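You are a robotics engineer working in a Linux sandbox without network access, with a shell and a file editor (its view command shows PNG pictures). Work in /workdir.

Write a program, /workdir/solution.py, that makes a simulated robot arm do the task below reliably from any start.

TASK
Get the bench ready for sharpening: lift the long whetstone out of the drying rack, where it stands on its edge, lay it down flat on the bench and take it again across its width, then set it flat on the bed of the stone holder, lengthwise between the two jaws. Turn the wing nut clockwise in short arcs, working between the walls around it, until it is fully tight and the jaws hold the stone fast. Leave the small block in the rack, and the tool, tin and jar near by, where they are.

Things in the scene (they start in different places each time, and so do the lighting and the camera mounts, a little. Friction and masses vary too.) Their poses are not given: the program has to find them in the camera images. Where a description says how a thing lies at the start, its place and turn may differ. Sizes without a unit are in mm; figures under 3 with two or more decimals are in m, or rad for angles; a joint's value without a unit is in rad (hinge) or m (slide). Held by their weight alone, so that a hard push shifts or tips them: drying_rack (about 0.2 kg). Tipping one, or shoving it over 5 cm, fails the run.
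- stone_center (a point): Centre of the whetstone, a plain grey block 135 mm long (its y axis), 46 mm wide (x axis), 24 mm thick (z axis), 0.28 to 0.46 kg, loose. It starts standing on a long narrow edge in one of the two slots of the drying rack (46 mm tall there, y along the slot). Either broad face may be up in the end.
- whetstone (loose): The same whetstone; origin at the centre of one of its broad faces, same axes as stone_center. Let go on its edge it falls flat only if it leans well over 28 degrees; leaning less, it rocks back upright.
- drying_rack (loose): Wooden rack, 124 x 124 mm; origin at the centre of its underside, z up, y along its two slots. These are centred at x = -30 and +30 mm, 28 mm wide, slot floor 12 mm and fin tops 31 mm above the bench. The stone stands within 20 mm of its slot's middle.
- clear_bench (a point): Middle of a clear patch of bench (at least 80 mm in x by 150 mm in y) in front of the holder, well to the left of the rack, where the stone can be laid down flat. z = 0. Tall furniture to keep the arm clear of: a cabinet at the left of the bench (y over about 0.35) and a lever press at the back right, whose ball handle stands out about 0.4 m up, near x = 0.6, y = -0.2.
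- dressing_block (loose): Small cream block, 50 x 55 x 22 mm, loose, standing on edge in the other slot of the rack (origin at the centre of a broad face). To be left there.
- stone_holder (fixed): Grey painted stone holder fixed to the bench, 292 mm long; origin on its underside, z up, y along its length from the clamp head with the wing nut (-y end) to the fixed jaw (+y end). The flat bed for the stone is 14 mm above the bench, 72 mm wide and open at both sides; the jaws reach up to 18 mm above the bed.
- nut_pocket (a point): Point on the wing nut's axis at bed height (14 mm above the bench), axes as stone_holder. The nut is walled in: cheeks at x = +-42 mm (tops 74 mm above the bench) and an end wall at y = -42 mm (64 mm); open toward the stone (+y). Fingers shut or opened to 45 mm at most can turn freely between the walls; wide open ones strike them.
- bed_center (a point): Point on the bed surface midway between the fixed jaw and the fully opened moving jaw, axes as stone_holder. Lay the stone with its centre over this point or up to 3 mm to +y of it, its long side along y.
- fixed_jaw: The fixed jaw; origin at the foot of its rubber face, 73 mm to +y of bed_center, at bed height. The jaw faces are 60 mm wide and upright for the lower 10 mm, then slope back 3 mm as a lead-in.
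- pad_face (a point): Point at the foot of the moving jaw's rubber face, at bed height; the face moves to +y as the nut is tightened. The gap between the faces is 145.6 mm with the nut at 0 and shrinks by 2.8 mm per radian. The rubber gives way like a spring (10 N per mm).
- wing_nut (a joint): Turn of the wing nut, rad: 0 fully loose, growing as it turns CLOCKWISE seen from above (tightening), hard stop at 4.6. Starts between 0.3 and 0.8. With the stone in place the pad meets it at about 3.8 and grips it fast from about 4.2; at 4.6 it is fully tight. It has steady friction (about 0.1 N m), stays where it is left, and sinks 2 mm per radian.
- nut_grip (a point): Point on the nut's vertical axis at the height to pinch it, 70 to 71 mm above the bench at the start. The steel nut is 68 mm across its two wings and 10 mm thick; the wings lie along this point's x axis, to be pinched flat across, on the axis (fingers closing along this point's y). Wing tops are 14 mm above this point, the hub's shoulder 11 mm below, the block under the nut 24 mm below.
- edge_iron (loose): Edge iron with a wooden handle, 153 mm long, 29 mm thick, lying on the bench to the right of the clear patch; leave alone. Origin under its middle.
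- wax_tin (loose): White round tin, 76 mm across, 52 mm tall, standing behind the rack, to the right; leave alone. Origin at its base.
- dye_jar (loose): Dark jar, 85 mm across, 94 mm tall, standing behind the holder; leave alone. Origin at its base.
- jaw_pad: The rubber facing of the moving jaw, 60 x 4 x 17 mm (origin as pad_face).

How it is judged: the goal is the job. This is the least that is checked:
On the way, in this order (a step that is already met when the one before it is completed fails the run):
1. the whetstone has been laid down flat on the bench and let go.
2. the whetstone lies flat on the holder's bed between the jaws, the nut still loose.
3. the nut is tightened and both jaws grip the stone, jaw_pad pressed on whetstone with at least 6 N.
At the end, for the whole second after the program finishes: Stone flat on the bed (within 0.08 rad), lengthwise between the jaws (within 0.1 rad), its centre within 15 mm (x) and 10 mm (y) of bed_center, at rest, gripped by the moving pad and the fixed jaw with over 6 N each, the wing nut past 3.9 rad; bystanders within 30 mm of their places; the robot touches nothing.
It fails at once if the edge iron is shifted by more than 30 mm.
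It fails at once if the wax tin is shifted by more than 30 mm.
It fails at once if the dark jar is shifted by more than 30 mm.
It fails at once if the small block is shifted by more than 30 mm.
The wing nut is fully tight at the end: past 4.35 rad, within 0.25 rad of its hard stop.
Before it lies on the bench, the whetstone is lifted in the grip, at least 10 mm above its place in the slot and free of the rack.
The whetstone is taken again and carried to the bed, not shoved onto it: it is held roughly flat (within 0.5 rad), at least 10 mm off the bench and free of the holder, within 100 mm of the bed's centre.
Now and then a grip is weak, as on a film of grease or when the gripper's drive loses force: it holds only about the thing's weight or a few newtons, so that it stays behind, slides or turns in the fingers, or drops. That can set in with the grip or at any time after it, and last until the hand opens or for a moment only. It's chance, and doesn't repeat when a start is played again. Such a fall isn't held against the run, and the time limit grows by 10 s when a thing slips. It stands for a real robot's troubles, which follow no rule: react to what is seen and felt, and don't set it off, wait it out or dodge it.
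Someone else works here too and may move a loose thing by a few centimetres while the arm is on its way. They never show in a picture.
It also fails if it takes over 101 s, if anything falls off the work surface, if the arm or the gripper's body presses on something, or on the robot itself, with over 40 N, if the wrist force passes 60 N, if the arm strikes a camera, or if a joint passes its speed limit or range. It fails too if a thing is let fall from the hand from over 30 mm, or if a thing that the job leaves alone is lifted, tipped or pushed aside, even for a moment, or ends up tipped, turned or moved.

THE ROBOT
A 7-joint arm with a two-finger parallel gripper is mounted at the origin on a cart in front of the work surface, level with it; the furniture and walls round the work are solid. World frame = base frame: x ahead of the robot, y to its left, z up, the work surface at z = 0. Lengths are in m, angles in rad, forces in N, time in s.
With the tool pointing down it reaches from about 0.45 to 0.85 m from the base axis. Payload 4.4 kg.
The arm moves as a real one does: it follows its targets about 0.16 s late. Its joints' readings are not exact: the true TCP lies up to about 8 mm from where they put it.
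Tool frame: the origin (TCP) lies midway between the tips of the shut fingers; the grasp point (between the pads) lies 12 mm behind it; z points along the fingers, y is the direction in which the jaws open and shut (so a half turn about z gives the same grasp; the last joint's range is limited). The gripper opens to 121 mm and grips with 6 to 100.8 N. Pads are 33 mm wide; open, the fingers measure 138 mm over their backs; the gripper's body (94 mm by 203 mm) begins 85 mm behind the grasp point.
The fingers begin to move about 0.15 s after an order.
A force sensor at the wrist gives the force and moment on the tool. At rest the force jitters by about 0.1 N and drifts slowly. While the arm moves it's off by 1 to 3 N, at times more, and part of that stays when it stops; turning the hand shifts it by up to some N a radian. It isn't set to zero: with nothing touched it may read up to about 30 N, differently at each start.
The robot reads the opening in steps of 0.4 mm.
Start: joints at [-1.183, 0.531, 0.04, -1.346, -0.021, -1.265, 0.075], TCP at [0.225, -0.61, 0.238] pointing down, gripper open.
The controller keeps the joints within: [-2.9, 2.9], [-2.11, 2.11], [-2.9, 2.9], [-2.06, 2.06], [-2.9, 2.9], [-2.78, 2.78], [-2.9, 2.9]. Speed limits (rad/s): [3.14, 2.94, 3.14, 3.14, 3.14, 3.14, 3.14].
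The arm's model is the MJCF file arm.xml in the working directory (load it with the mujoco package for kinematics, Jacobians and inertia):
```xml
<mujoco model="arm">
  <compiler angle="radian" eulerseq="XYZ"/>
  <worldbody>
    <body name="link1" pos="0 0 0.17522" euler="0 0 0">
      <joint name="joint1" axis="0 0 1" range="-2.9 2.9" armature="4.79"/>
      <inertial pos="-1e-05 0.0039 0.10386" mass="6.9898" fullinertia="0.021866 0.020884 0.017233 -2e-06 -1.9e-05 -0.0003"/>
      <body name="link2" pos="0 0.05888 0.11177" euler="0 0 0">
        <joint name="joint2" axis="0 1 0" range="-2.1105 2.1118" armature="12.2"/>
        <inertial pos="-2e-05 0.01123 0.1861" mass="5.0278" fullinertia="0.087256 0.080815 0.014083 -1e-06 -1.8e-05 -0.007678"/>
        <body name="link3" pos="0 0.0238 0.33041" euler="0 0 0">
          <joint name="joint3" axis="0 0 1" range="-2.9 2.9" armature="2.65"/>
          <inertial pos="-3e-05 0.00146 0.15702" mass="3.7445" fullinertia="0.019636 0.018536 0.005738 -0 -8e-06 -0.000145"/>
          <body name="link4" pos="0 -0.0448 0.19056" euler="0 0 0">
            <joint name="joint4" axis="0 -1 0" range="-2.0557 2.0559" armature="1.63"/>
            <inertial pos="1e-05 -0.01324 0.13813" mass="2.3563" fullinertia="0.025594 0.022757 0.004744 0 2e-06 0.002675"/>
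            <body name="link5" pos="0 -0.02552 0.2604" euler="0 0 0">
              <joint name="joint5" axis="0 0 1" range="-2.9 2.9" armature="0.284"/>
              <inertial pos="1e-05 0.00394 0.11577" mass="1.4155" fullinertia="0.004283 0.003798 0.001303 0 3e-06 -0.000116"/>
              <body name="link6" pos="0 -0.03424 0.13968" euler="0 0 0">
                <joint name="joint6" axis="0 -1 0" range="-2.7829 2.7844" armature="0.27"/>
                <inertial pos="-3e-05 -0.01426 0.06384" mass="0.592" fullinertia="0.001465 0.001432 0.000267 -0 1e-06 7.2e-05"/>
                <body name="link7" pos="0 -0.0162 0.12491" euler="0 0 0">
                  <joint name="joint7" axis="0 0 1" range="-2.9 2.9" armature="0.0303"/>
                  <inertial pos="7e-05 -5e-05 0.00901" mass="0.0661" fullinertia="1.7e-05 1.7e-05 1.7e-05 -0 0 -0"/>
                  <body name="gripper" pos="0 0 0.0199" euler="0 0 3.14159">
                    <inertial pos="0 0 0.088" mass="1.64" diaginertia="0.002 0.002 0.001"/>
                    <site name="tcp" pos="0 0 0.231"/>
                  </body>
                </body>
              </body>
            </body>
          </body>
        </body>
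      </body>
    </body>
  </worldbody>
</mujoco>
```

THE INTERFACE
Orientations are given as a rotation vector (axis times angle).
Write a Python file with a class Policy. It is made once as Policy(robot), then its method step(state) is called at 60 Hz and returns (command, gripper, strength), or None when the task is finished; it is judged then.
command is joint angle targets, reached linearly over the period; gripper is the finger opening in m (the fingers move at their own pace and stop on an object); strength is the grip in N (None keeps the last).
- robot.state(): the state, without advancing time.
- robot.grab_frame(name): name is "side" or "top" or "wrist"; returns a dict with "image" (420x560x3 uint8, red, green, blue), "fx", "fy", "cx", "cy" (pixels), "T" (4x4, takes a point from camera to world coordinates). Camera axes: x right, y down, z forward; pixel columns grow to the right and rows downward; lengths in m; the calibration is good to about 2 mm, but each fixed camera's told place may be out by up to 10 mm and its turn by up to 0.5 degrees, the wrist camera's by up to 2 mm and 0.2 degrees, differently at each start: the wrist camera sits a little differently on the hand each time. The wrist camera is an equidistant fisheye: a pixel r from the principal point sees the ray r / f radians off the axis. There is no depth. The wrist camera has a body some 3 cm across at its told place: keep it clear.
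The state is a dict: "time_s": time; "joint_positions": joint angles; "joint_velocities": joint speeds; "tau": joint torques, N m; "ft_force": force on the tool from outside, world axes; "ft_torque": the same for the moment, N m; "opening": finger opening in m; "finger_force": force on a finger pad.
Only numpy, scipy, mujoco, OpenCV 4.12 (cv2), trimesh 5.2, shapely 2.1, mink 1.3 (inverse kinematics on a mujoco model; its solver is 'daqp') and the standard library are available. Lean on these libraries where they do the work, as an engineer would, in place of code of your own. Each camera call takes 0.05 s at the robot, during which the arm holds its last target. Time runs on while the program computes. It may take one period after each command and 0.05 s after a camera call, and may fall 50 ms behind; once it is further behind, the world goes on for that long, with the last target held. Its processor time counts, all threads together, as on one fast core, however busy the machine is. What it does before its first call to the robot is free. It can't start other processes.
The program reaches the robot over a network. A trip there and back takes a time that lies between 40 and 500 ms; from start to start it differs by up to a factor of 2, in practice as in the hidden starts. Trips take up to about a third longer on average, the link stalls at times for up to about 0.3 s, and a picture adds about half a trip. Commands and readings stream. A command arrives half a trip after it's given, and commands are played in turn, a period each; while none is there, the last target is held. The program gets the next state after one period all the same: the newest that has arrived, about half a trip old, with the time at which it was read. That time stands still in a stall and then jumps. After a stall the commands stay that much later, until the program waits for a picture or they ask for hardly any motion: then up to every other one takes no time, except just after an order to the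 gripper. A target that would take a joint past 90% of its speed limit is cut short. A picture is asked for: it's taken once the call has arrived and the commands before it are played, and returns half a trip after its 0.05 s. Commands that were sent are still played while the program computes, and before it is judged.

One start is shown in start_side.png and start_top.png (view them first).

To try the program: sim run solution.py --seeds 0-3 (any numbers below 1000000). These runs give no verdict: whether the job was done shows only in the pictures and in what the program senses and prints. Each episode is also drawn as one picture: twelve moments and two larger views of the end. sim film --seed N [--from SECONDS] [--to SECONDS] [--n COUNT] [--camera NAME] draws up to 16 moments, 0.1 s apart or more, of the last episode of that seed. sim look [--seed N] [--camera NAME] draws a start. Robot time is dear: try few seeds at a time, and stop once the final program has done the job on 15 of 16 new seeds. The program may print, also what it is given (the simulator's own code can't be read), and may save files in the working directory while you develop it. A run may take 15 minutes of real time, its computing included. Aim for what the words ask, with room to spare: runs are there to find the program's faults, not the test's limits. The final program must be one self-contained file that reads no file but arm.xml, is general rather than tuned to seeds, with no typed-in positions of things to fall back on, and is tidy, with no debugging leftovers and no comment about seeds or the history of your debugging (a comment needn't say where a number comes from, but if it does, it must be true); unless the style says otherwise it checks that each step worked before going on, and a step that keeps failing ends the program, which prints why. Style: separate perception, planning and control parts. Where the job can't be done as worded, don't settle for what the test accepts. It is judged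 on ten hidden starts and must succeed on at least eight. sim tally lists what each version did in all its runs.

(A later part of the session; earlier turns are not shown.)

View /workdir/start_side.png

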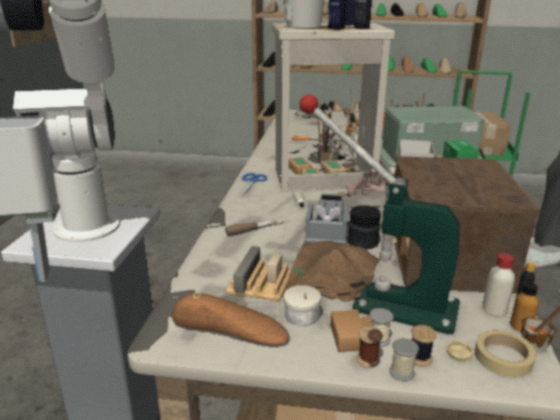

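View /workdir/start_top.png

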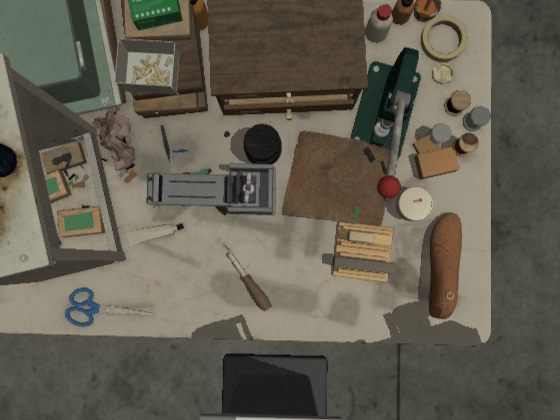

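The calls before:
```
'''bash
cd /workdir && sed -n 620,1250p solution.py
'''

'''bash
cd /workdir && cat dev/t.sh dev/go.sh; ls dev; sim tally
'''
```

```text
        return min(self.ROOM,
                   np.min(cabinet_distance(centres) - radii),
                   np.min(box_distance(apply(np.linalg.inv(tool), lever), HAND_BOX) - lever_radii),
                   np.min(cdist(centres, lever) - radii[:, None] - lever_radii))

    def leg(self, q, start, end):
        """Joint angles along a line between two tool poses, bowed aside if furniture is in the way."""
        rotations = Rotation.from_matrix([start[:3, :3], end[:3, :3]])
        distance, angle = np.linalg.norm(end[:3, 3] - start[:3, 3]), (rotations[0].inv() * rotations[1]).magnitude()
        shares = np.linspace(0, 1, int(max(distance / 0.02, angle / 0.1)) + 2)[1:]
        line = start[:3, 3] + np.outer(shares, end[:3, 3] - start[:3, 3])
        best, most_room = None, 5 * MM
        for bow in self.BOWS:
            joints = [q]
            for point, rotation in zip(line + np.outer(np.sin(np.pi * shares), bow), Slerp([0, 1], rotations)(shares).as_matrix()):
                if joints[-1] is not None:
                    joints.append(self.inverse(pose(point, rotation), joints[-1]))
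            room = [self.room(q) for q in joints[1:]]
            if min(room) > most_room:
                best, most_room = joints[1:], min(room) + 2 * MM
            if best and most_room > min(self.room(q), room[-1]) - 3 * MM:
                break
        if not best:
            raise GiveUp(f"the arm cannot get to {end[:3, 3].round(3)}")
        return best, distance, angle

    def path(self, q, targets, speed, spin):
        """Joint angles for each period on the way through the tool poses, at steady speed."""
        joints, times = [q], [0.0]
        for start, end in zip([self.forward(q), *targets], targets):
            leg, distance, angle = self.leg(joints[-1], start, end)
            for q in leg:
                times.append(times[-1] + max(max(distance / speed, angle / spin) / len(leg),
                                             np.abs(q - joints[-1]).max() / self.JOINT_SPEED))
                joints.append(q)
        ticks = np.arange(1, int(times[-1] * RATE) + 2) / RATE
        return np.column_stack([np.interp(ticks, times, column) for column in np.transpose(joints)])

    def pitched_clear(self, *tools):
        """The first tool pose, pitched about the closing direction as little as leaves the arm room in all."""
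        best, most_room = None, -np.inf
        for pitch in sorted(np.arange(-MAX_PITCH, MAX_PITCH + 0.01, 0.04), key=abs):
            pitched = [T @ pose(rotation=turn(y=pitch)) for T in tools]
            room = min(self.room(self.inverse(T, self.rough_joints(T))) for T in pitched)
            if best is None or room > most_room + 1 * MM:
                best, most_room = pitched[0], room
            if room >= self.ROOM:
                break
        return best

    @staticmethod
    def rough_joints(T):
        """A start for `inverse` when the tool points about downward."""
        return np.array([azimuth(T), 0.5, 0, -1.7, 0, -0.9, np.clip(azimuth(T) - yaw_of(T), -2.8, 2.8)])

    def eased_path(self, q, targets, speed, spin):
        """The same path with gentle starts, stops and corners."""
        path = np.vstack([q, self.path(q, targets, speed, spin)])
        window = np.hanning(23)[1:-1]
        padded = np.pad(path, ((10, 10), (0, 0)), mode="edge")
        return ndimage.convolve1d(padded, window / window.sum(), axis=0, mode="nearest")


# Tool axes in the axes of a stone or of the holder: fingers down, closing along x, camera toward -y.
ACROSS = np.array([[0, -1, 0], [-1, 0, 0], [0, 0, -1.0]])
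# Tool axes in the axes of the nut: fingers down, closing across the wings.
ON_WINGS = np.diag([1.0, -1, -1])

LOOK_HEIGHT = 0.108     # of the TCP above the bench: clear of all that stands there, below the lever
CARRY_HEIGHT = 0.083    # of the stone's underside: clear of the small block and the holder's walls
GRIP_DEPTH = 17 * MM    # of the fingertips below the stone's top face
GRIP_PLACES = (0, 25 * MM, -25 * MM)    # along the stone: its middle, or beside that if the fingers are blocked
FINGER_ROOM = 12 * MM   # between each open finger and the stone
WITHDRAWAL = 28 * MM    # sideways, to draw the lower finger from under the leaning stone
MAX_PITCH = 0.28        # of the hand against the stone, about the closing direction
LONGEST_ARC = 0.9
NUT_YAW_RANGE = (-2.35, 1.9)    # of the hand, against the direction from the base to the nut


def azimuth(T):
    return np.arctan2(T[1, 3], T[0, 3])


def facing_hand(stone):
    """The same stone, described with the end forward that suits the last joint's range."""
    yaw = yaw_of(levelled(stone.T))
    return Stone(stone.T @ pose(rotation=turn(z=half_turn_near(yaw, azimuth(stone.T) + 0.42) - yaw)), stone.size)


def plan_grasp(kinematics, stone, bench, along, *destinations):
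    """Tool pose that takes the stone from above, `along` from its middle, and suits the poses it is to go to."""
    grip = pose((0, along, stone.size[2] / 2 - GRIP_DEPTH), ACROSS)
    tools = [levelled(T) @ grip for T in (stone.T, *destinations)]
    tool = kinematics.pitched_clear(*tools, *(at_height(T, bench + z) for T in tools for z in (0.07, LOOK_HEIGHT)))
    return raised(tool, 8 * MM * tilt_of(tool))


def plan_look(kinematics, stone, bench):
    """Tool pose from which the wrist camera sees the whole stone from above."""
    above = levelled(stone.T) @ pose((0.015, 0.042 if stone.on_edge else 0.022, 0), ACROSS)
    return kinematics.pitched_clear(at_height(above, bench + LOOK_HEIGHT))


def plan_hover(grasp, stone, holder, rack):
    """Tool pose above the grasp, with the open fingers over the stone and whatever stands beside it."""
    reach = stone.size[0] / 2 + FINGER_ROOM + 5 * MM
    fingers = apply(relative(holder, grasp), list(product((-0.017, 0.017), (-reach, reach), [0])))
    tops = [stone.T[2, 3] + stone.size[2] / 2]
    tops += [holder[2, 3] + box[1, 2] for box in HOLDER_BOXES if box_distance(fingers[:, :2], box[:, :2]).min() < 12 * MM]
    if np.linalg.norm(grasp[:2, 3] - rack[:2]) < 0.12:
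        tops.append(holder[2, 3] - BED_HEIGHT + SLOT_FLOOR + ON_EDGE[2] + 4 * MM)
    return at_height(grasp, max(tops) + 12 * MM)


@dataclass
class LayDown:
    tool: np.ndarray        # where the stone meets the bench
    away: np.ndarray        # level shift that takes the open fingers clear of it
    result: Stone           # how it should lie afterwards


def plan_lay_down(held, holder, clutter):
    """Choose where on the bench to lay the held stone (its pose given in the tool frame).

    A stone held on edge is leant away from the robot, well past its tipping point. The choice
    weighs free bench around the stone against room between the gripper's body and the holder.
    """
    plan, distance, litter = clutter
    bench = holder[2, 3] - BED_HEIGHT
    places = np.array([(x, y, bench) for x in np.arange(0.39, 0.505, 0.01) for y in np.arange(0.12, 0.245, 0.01)])
    places = places[np.hypot(places[:, 0], places[:, 1].clip(max=0.18)) > 0.435]
    footprint = np.array(list(product(np.linspace(-0.038, 0.038, 5), np.linspace(-0.072, 0.072, 9), [0.0])))
    body = np.array([(x, y, z) for x in np.linspace(-47, 47, 5)
                     for y, z in ((-42, -97), (-72, -97), (-102, -97), (-102, -125), (-102, -155), (-102, -190))]) * MM
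    litter = cv2.blur(litter.astype(np.float32), (9, 9))
    to_holder = np.linalg.inv(holder)

    def room_to_holder(points):
        return np.min([box_distance(apply(to_holder, points), box).min(axis=1) for box in HOLDER_BOXES], axis=0)

    best = (-np.inf, None)
    for yaw, lean in product((0, -0.12, -0.24, -0.36, -0.48, 0.2), (0.78, 0.73, 0.68) if held.on_edge else (0,)):
        flat = pose((0, 0, FLAT[2] / 2), turn(z=yaw))
        pivot = pose(turn(z=yaw) @ (-FLAT[0] / 2, 0, 0), turn(z=yaw) @ turn(y=lean))
        leaning = pivot @ pose((-ON_EDGE[0] / 2, 0, ON_EDGE[2] / 2)) if held.on_edge else flat
        tool, away = leaning @ np.linalg.inv(held.T), flat[:3, 0] * WITHDRAWAL * held.on_edge
        ground = places[:, None] + apply(flat, footprint)
        hand = places[:, None] + np.vstack([apply(tool, body), apply(tool, body) + away])
        stone_room = np.minimum(distance[plan.cell(ground)].min(axis=1), room_to_holder(ground))
        hand_room = np.minimum(room_to_holder(hand), hand[..., 2].min(axis=1) - bench)
        hand_room = np.minimum(hand_room, distance[plan.cell(hand[:, np.tile(body[:, 1] < -0.1, 2)])].min(axis=1))
        by_cabinet = cabinet_distance(places + apply(tool, WRIST)) < WRIST_HOUSING + Kinematics.ROOM
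        merit = (np.minimum(stone_room / 0.03, 1) + 2 * np.minimum(hand_room / 0.024, 1) + 2 * lean - 0.2 * abs(yaw)
                 - 20 * litter[plan.cell(ground)].mean(axis=1) - np.linalg.norm(places - holder[:3, 3], axis=1) - 4 * places[:, 1]
                 + 5 * np.minimum(places[:, 0], 0.44))
        merit[(stone_room < 5 * MM) | (hand_room < 10 * MM) | by_cabinet] = -np.inf
        if merit.max() > best[0]:
            place = pose(places[merit.argmax()])
            best = (merit.max(), LayDown(place @ tool, away, Stone(place @ flat, FLAT)))
    if best[1] is None:
        raise GiveUp("there is no clear patch of bench to lay the stone on")
    return best[1]


def plan_pinch(holder, angle, flip):
    """Tool pose that pinches the nut when it stands at `angle`; `flip` adds half turns of the hand."""
    return holder @ nut_grip(angle) @ pose((0, 0, -4 * MM), turn(z=flip * np.pi) @ ON_WINGS)


def plan_arcs(holder, angle):
    """The hand's flip, and the nut angles at the ends of the arcs it can make before it must swing back."""
    hand_yaw = yaw_of(holder) + NUT_SQUARE - angle - azimuth(holder @ nut_grip(angle))
    flip = np.floor((NUT_YAW_RANGE[1] - hand_yaw) / np.pi)
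    room = hand_yaw + flip * np.pi - NUT_YAW_RANGE[0]
    ends = np.linspace(angle, NUT_STOP, max(1, int(np.ceil((NUT_STOP - angle) / LONGEST_ARC))) + 1)[1:]
    return flip, ends[ends - angle < room]


# ---------------------------------------------------------------------------------------------
# Control
# ---------------------------------------------------------------------------------------------

class Arm:
    """Motions and senses. Motions are generators that yield once per control period."""

    BUMP = 25.0         # N of unexpected force that stops a move
    CREEP_LEAD = 16     # periods by which a creeping command may run ahead of the arm

    def __init__(self, robot):
        self.robot = robot
        self.kinematics = Kinematics()
        self.state = None
        self.q = None
        self.opening, self.strength = WIDE_OPEN, 20.0
        self.held_width = None
        self.mount = None
        self.camera_error = np.zeros(3)

    def target(self):
        return self.kinematics.forward(self.q)

    def tool(self):
        return self.kinematics.forward(self.state["joint_positions"])

    def grip_lost(self):
        return self.held_width is not None and abs(self.state["opening"] - self.held_width) > 5 * MM

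    def tick(self):
        yield
        if self.grip_lost():
            raise Trouble("the fingers lost their hold")

    def wait(self, seconds):
        for _ in range(round(seconds * RATE)):
            yield from self.tick()

    def settle(self):
        """Wait until the readings show that the arm has caught up with its commands."""
        for _ in range(RATE):
            if (np.abs(self.state["joint_positions"] - self.q).max() < 0.006
                    and np.abs(self.state["joint_velocities"]).max() < 0.025):
                return
            yield from self.tick()

    def force(self):
        """Force and moment on the tool, averaged over a moment."""
        readings = []
        for _ in range(5):
            yield from self.tick()
            readings.append(np.append(self.state["ft_force"], self.state["ft_torque"]))
        return np.mean(readings, axis=0)

    def move(self, *targets, speed=0.3, spin=1.2):
        """Move through the tool poses; back off if the hand runs into something."""
        path = self.kinematics.eased_path(self.q, targets, speed, spin)
        resting = np.array(self.state["ft_force"])
        for index, self.q in enumerate(path):
            yield from self.tick()
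            if np.linalg.norm(self.state["ft_force"] - resting) > self.BUMP:
                for self.q in path[max(0, index - 45):index][::-1]:
                    yield
                raise Trouble("the hand ran into something")

    def creep(self, target, felt, speed=9 * MM, spin=0.3):
        """Edge toward the tool pose until `felt(change of force and moment)`; say whether that happened.

        The command waits for the readings, which bounds the force however slow the link is.
        """
        yield from self.settle()
        resting = yield from self.force()
        path = self.kinematics.path(self.q, [target], speed, spin)
        expected = path + self.state["joint_positions"] - self.q
        index = 0
        for _ in range(3 * len(path) + RATE):
            reached = np.linalg.norm(expected - self.state["joint_positions"], axis=1).argmin()
            if felt(np.append(self.state["ft_force"], self.state["ft_torque"]) - resting):
                self.q = path[reached]
                return True
            if reached >= len(path) - 3:
                break
            index = min(index + 1, max(index, reached + self.CREEP_LEAD), len(path) - 1)
            self.q = path[index]
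            yield from self.tick()
        return False

    def touch_down(self, target):
        """Lower the hand toward the tool pose; say whether it or its load came to rest on something."""
        return (yield from self.creep(target, lambda change: change[2] > 7.0))

    def open(self, opening):
        self.opening, self.held_width = opening, None
        for _ in range(2 * RATE):
            if abs(self.state["opening"] - opening) < 2 * MM:
                return
            yield

    def close(self, strength):
        """Shut the fingers on whatever is between them; return the opening at which they stop."""
        self.opening, self.strength = 0.0, strength
        start = last = self.state["opening"]
        since = self.state["time_s"]
        for _ in range(3 * RATE):
            yield
            if abs(self.state["opening"] - last) > 0.5 * MM:
                last, since = self.state["opening"], self.state["time_s"]
            elif last < start - 2 * MM and self.state["time_s"] - since > 0.15:
                break
        return self.state["opening"]

    def calibrate_camera(self):
        """With the arm at rest, note where the wrist camera sits and correct that by the finger pads."""
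        view = View(self.robot.grab_frame("wrist"), fisheye=True)
        self.mount = relative(self.tool(), view.T)
        self.camera_error = wrist_camera_error(view, self.tool(), self.state["opening"])

    def look(self):
        """A wrist picture with the hand masked out, and the tool pose it was taken from."""
< truncated lines 298-321 >
... taken since
        self.times_blocked = 0      # tries in a row at which the fingers could not get round it
        self.held = None            # the stone in the tool frame, while it is in the hand
        self.astray = False         # the stone fell or was not as expected, so it may lie any way

    @property
    def bench(self):
        return self.holder[2, 3] - BED_HEIGHT

    def run(self):
        try:
            yield from self.survey()
            yield from self.repeat(self.lay_stone_flat, "lay the stone flat on the bench")
            yield from self.repeat(self.seat_stone, "seat the stone between the jaws")
            yield from self.repeat(self.tighten_nut, "tighten the nut")
            print(f"Done: the stone is clamped, with the nut at {self.nut:.2f} rad.")
        except (GiveUp, Trouble) as reason:
            print(f"Stopping: {reason}.")

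    def repeat(self, step, aim):
        """Run `step` until it finds its aim met, recovering from whatever goes wrong on the way."""
        last_trouble = "it never looked right afterwards"
        for _ in range(self.TRIES):
            try:
                if (yield from step()):
                    return
            except Trouble as trouble:
                last_trouble = trouble
                print(f"{self.arm.state['time_s']:.1f} s: {trouble}.")
                yield from self.recover()
        raise GiveUp(f"could not {aim} in {self.TRIES} tries ({last_trouble})")

    def recover(self):
        """Bring the hand up clear, with the stone if it still has it."""
        arm = self.arm
        if self.held and arm.grip_lost():
            self.stone = Stone(at_height(levelled(arm.tool() @ self.held.T), self.bench + FLAT[2] / 2), FLAT)
            self.held, self.astray = None, True
        if not self.held and arm.opening == 0:
            yield from arm.open(arm.state["opening"] + FINGER_ROOM)
        for motion in (arm.settle, self.rise):
            with suppress(Trouble):     # if the stone drops now, the next try notices
                yield from motion()

    def rise(self):
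        tool = self.arm.target()
        if tool[2, 3] < self.bench + LOOK_HEIGHT - 5 * MM:
            yield from self.arm.move(at_height(tool, self.bench + LOOK_HEIGHT), speed=0.2)

    def look_at_holder(self, *via):
        arm = self.arm
        yield from arm.move(*via, arm.kinematics.pitched_clear(self.holder @ pose((0.02, 0, 0.135), ACROSS)), speed=0.45)
        return (yield from arm.look())[0]

    def survey(self):
        """Find everything from above, then measure the holder from close by."""
        arm = self.arm
        arm.calibrate_camera()
        top = View(arm.robot.grab_frame("top"))
        rough, self.stone = find_holder(top), find_racked_stone(top)
        if rough is None or self.stone is None:
            raise GiveUp("the holder or the racked stone is not to be seen from above")

        self.holder = rough
        past_lever = [pose(LEVER_SPHERES[0, :3] + (-0.18, y, -0.255), ACROSS) for y in (-0.15, 0.16)]
        for via in (past_lever, (), ()):
            view = yield from self.look_at_holder(*via)
            fit = measure_holder(view, self.holder)
            self.holder = levelled(fit.T)
            if min(fit.score, fit.ends) > 0.4:
                break
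        else:
            raise GiveUp("the holder does not look as it should")

        top_error = self.holder[:3, 3] - rough[:3, 3]
        top.T[:3, 3] += top_error
        self.stone.T[:3, 3] += top_error
        self.rack = self.taken_from = self.stone.T[:3, 3]
        self.clutter = find_clutter(top)

    # ----- the stone -----

    def lay_stone_flat(self):
        """True if the stone has been laid flat on the bench; otherwise take it and lay it there."""
        if not self.held:
            yield from self.locate_stone()
            if self.laid_down and self.is_flat_on_bench(self.stone):
                return True
            yield from self.pick_up()
        yield from self.lay_down()
        return False

    def seat_stone(self):
        """True if the stone is seated in the holder; otherwise take it and put it there."""
        if not self.held:
            yield from self.locate_stone()
            if self.is_seated(self.stone):
                return True
            lay_flat_first = self.stone.on_edge or tilt_of(self.stone.T) > 0.08
            yield from self.pick_up(self.holder)
            if not (lay_flat_first or self.held.on_edge):
                yield from self.put_in_holder()
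                return False
        yield from self.lay_down()
        return False

    def is_flat_on_bench(self, stone):
        return not stone.on_edge and tilt_of(stone.T) < 0.08 and abs(stone.T[2, 3] - self.bench - FLAT[2] / 2) < 7 * MM

    def is_supported(self, stone):
        """Whether there is something under the stone to hold it at its height."""
        height, centre = stone.bottom() - self.bench, stone.T[:3, 3]
        in_rack = np.linalg.norm(centre[:2] - self.rack[:2]) < 0.11
        on_bed = box_distance(relative(self.holder, stone.T)[:2, 3], HOLDER_BOXES[0][:, :2]) < 15 * MM
        return in_rack or abs(height - on_bed * BED_HEIGHT) < 8 * MM

    def is_seated(self, stone):
        T = relative(self.holder, stone.T)
        return (not stone.on_edge and tilt_of(T) < 0.06 and abs(half_turn_near(yaw_of(T), 0)) < 0.05
                and np.all(np.abs(T[:3, 3] - (0, 1.5 * MM, FLAT[2] / 2)) < np.array([6, 6.5, 7]) * MM))

    def find_stone(self, view, guess):
        """The stone in a wrist picture: lying about as guessed, or else in any way it can."""
        centre = guess.T[:3, 3]
        if not self.astray:
            yaws = yaw_of(guess.T) + np.arange(-0.42, 0.43, 0.06)
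            stone = best_stone(view, search_stone(view, centre, 0.065, [(guess.size, guess.bottom())], yaws, self.tint), self.tint)
            if stone:
                return stone
        self.astray = True
        rests = [(size, self.bench + floor) for size, floor in RESTS]
        guesses = search_stone(view, centre, 0.11, rests, np.arange(0, np.pi, 0.09), self.tint)
        return best_stone(view, filter(self.is_supported, guesses), self.tint, may_lean=True)

    def locate_stone(self):
        """Bring the wrist camera over the stone and measure it there."""
        arm = self.arm
        for _ in range(5):
            guess = facing_hand(self.stone)
            arm.opening = WIDE_OPEN
            yield from arm.move(plan_look(arm.kinematics, guess, self.bench), speed=0.4)
            view, _ = yield from arm.look()
            stone = self.find_stone(view, guess)
            if not stone:
                way_back = (self.taken_from - guess.T[:3, 3]) * (1, 1, 0)
                self.stone = Stone(pose(unit(way_back) * min(0.08, np.linalg.norm(way_back))) @ guess.T, guess.size)
                continue
            self.stone = facing_hand(stone)
            offset = relative(levelled(guess.T), self.stone.T)
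            if np.all(np.abs(offset[:2, 3]) < (0.018, 0.012)) and abs(yaw_of(offset)) < 0.3 and stone.on_edge == guess.on_edge:
                self.tint = face_warmth(view, stone).mean()
                return
        raise Trouble("the stone is not to be found")

    def pick_up(self, *destinations):
        """Take the stone from above and lift it clear. One that has gone astray is felt for."""
        arm, stone = self.arm, self.stone
        grasp = plan_grasp(arm.kinematics, stone, self.bench, GRIP_PLACES[self.times_blocked % 3], *destinations)
        hover = plan_hover(grasp, stone, self.holder, self.rack)
        arm.opening = stone.size[0] + 2 * FINGER_ROOM
        yield from arm.move(at_height(hover, arm.target()[2, 3]), hover, speed=0.15)

        view, _ = yield from arm.look()
        stone, fit = fit_stone(view, stone, (2, 2, 0, 0, 0, 0.015))
        if fit.score < 0.25 or fit.ends < 0.2 or np.linalg.norm(stone.T[:3, 3] - self.stone.T[:3, 3]) > 5 * MM:
            raise Trouble("the stone is not where it was a moment ago")
        grasp = levelled(stone.T) @ relative(levelled(self.stone.T), grasp)
        if self.astray:
            yield from arm.touch_down(grasp)
            if arm.target()[2, 3] - grasp[2, 3] > GRIP_DEPTH - 7 * MM:
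                self.times_blocked += 1
                raise Trouble("something keeps the fingers from getting round the stone")
            grasp = raised(arm.target(), 1 * MM)
        yield from arm.move(grasp, speed=0.05)
        yield from arm.settle()

        width = yield from arm.close(self.STONE_GRIP)
        size = min((FLAT, ON_EDGE), key=lambda size: abs(size[0] - width))
        if abs(width - size[0]) > 3 * MM:
            self.astray = True
            raise Trouble(f"the fingers closed to {width / MM:.0f} mm, which is not the stone's size")
        self.held, arm.held_width = Stone(relative(grasp, levelled(stone.T)), size), width
        self.taken_from, self.astray, self.laid_down, self.times_blocked = stone.T[:3, 3], False, False, 0
        yield from arm.move(raised(grasp, self.bench + CARRY_HEIGHT - stone.bottom()), speed=0.15)

    def carry_to(self, tool, height):
        """Carry the stone at its present height to above the tool pose, then down to `height` over it."""
        start, hover = self.arm.target(), raised(tool, height)
        above = at_height(hover, max(start[2, 3], hover[2, 3]))
        before_turning = pose(0.25 * (above[:3, 3] - start[:3, 3])) @ start
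        yield from self.arm.move(before_turning, above, hover, speed=0.22, spin=0.9)

    def set_down(self, tool, resting):
        """Feel the way down from as high as the stone can have slid in the fingers, and let go."""
        arm = self.arm
        yield from arm.move(raised(tool, GRIP_DEPTH - 2 * MM), speed=0.05)
        if not (yield from arm.touch_down(raised(tool, -10 * MM))):
            raise Trouble("the stone met nothing where it should come to rest")
        width, self.held, self.stone = self.held.size[0], None, resting
        yield from arm.open(width + 2 * FINGER_ROOM)

    def lay_down(self):
        """Lay the held stone on the bench. One held on edge follows the lower finger down as it draws away."""
        plan = plan_lay_down(self.held, self.holder, self.clutter)
        yield from self.carry_to(plan.tool, 0.035)
        yield from self.set_down(plan.tool, plan.result)
        self.laid_down = True
        yield from self.arm.move(pose(plan.away) @ raised(self.arm.target(), 1 * MM), speed=0.04)
        yield from self.rise()

    def put_in_holder(self):
        seat = Stone(self.holder @ pose((0, 1.5 * MM, FLAT[2] / 2)), FLAT)
        yield from self.carry_to(seat.T @ np.linalg.inv(self.held.T), 0.035)
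        view, tool = yield from self.arm.look()
        expected = tool @ self.held.T
        stone, fit = fit_stone(view, Stone(expected, FLAT), (0.7, 2.5, 3, 0.05, 0, 0.005))
        shift = relative(expected, stone.T)[1, 3]
        if fit.ends < 0.2 or abs(shift) > 8 * MM:
            raise Trouble("the stone has turned or shifted in the fingers")
        if abs(shift) > 2.5 * MM:
            self.held.T = self.held.T @ pose((0, shift, 0))
        yield from self.set_down(seat.T @ np.linalg.inv(self.held.T), seat)
        yield from self.rise()

    # ----- the nut -----

    def tighten_nut(self):
        """Make as many arcs as the wrist's range allows; True once the nut is felt and seen to be tight."""
        arm = self.arm
        arm.opening = WING_THICKNESS + 2 * FINGER_ROOM
        flip, _ = plan_arcs(self.holder, self.nut)
        start, lookout = arm.target(), plan_pinch(self.holder, self.nut, flip) @ pose((-0.03, 0, -0.043))
        halfway = pose((start[:3, 3] + lookout[:3, 3]) / 2, turn(z=(yaw_of(lookout) - yaw_of(start)) / 2) @ start[:3, :3])
        yield from arm.move(halfway, lookout, spin=1.7)
        view, _ = yield from arm.look()
        holder = fit_outline(view, self.holder, lambda camera: holder_outline(camera, bed_empty=False), (1, 1, 0, 0, 0, 0)).T
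        angle, fit = measure_nut(view, holder, self.nut)
        if fit.score < 0.25:
            raise Trouble("the nut is not to be seen")
        self.nut = angle

        new_flip, ends = plan_arcs(holder, self.nut)
        if new_flip != flip:
            return False
        pinch = plan_pinch(holder, self.nut, flip)
        yield from arm.move(raised(pinch, 0.035), pinch, speed=0.07)
        at_stop = False
        for end in ends:
            holder = yield from self.pinch_nut(holder)
            at_stop = yield from self.turn_nut(holder, flip, end)
        yield from self.rise()
        return at_stop and (yield from self.is_clamped())

    def pinch_nut(self, holder):
        """Pinch the wings. They pull the hand onto the nut's axis; return the holder's pose corrected by that."""
        arm = self.arm
        yield from arm.settle()
        before = arm.tool()
        width = yield from arm.close(self.NUT_GRIP)
        if abs(width - WING_THICKNESS) > 3 * MM:
            raise Trouble(f"the fingers closed to {width / MM:.0f} mm, which is not the wings' thickness")
        arm.held_width = width
        return pose(before[:3, 1] * relative(before, arm.tool())[1, 3]) @ holder

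    def turn_nut(self, holder, flip, end):
        """Turn the pinched nut to `end` and let go; True if the arc ended against the stop."""
        arm = self.arm
        free_end = max(self.nut, min(end, NUT_STOP - 0.25))
        yield from arm.move(plan_pinch(holder, free_end, flip), spin=0.9)
        yield from arm.settle()
        at_stop = False
        if end > NUT_STOP - 0.25:
            at_stop = yield from arm.creep(plan_pinch(holder, NUT_STOP + 0.2, flip), lambda change: change[5] > 0.3)
        if arm.state["opening"] > arm.held_width + 3 * MM:
            raise Trouble("the nut did not follow the fingers")
        self.nut = half_turn_near(NUT_SQUARE - yaw_of(relative(holder, arm.tool())), end)
        yield from arm.open(WING_THICKNESS + 2 * FINGER_ROOM)
        return at_stop

    def is_clamped(self):
        """Check from above that the stone is still seated and the nut at its stop."""
        self.arm.opening = WIDE_OPEN
        view = yield from self.look_at_holder()
        stone = best_stone(view, [Stone(self.stone.T @ pose((0, 2 * MM, 0)), FLAT)], self.tint)
        if not (stone and self.is_seated(stone)):
            raise GiveUp("the nut is tight, but the stone does not look seated between the jaws")
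        self.nut = measure_nut(view, self.holder, self.nut)[0]
        return self.nut > NUT_STOP - 0.12


class Policy:
    def __init__(self, robot):
        self.arm = Arm(robot)
        self.steps = Job(self.arm).run()

    def step(self, state):
        arm = self.arm
        arm.state = state
        if arm.q is None:
            arm.q = np.array(state["joint_positions"])
        try:
            next(self.steps)
        except StopIteration:
            return None
        return arm.q, arm.opening, arm.strength
```

```text
#!/bin/bash
cd /workdir; (echo "STAGE='$2';DELAY=$3"; cat dev/drop.py) > dev/d_.py; dev/go.sh $1 dev/d_.py
#!/bin/bash
cd /workdir; cat solution.py dev/suffix.py $2 > dev/dbg.py; sim run dev/dbg.py --seeds $1 > data/last.txt; grep -v "log /work\|drawn\|printed:" data/last.txt | sed "s/(forces.*limit)//"
python - <<'P'
import re,os
seed=None
for l in open('/workdir/data/last.txt'):
    m=re.match(r'seed (\d+):',l)
    if m:seed=m[1]
    m=re.search(r'log (/workdir\S+)',l)
    if m:
        n=0
        while os.path.exists(f'/workdir/data/s{seed}_{n}.pkl'):n+=1
        os.rename(m[1],f'/workdir/data/s{seed}_{n}.pkl');print('->',f's{seed}_{n}')
P
a.py
b.py
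ba.py
c.py
d.py
d_.py
dbg.py
drop.py
e.py
f.py
g.py
go.sh
h.py
i.py
j.py
k.py
kin.py
l.py
lib.py
m.py
n.py
n2.py
p.py
per.py
probe0.py
probe1.py
q.py
reg.py
rep.py
show.py
suffix.py
sum.py
t.sh
touch.py
vis.py
version 1, dev/probe0.py: 1 runs, on seeds 1; peak wrist force 0 N, highest fall 0 mm, largest shift of a thing to be left alone 0 mm
version 2, dev/probe1.py: 1 runs, on seeds 1; peak wrist force 24 N, highest fall 0 mm, largest shift of a thing to be left alone 0 mm
version 3, dev/dbg.py: 1 runs, on seeds 1; peak wrist force 10 N, highest fall 0 mm, largest shift of a thing to be left alone 0 mm
version 4, dev/dbg.py: 1 runs, on seeds 1; peak wrist force 13 N, highest fall 2 mm, largest shift of a thing to be left alone 2 mm
version 5, dev/dbg.py: 3 runs, on seeds 3,14,20; peak wrist force 18 N, highest fall 1 mm, largest shift of a thing to be left alone 1 mm
version 6, dev/dbg.py: 11 runs, on seeds 2-12; peak wrist force 24 N, highest fall 2 mm, largest shift of a thing to be left alone 0 mm
version 7, dev/dbg.py: 1 runs, on seeds 13; peak wrist force 17 N, highest fall 49 mm, largest shift of a thing to be left alone 0 mm
version 8, dev/dbg.py: 1 runs, on seeds 15; peak wrist force 20 N, highest fall 46 mm, largest shift of a thing to be left alone 0 mm
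version 9, dev/dbg.py: 1 runs, on seeds 16; peak wrist force 18 N, highest fall 55 mm, largest shift of a thing to be left alone 0 mm
version 10, dev/dbg.py: 1 runs, on seeds 17; peak wrist force 17 N, highest fall 40 mm, largest shift of a thing to be left alone 8 mm
The program as it stands hasn't run.
```

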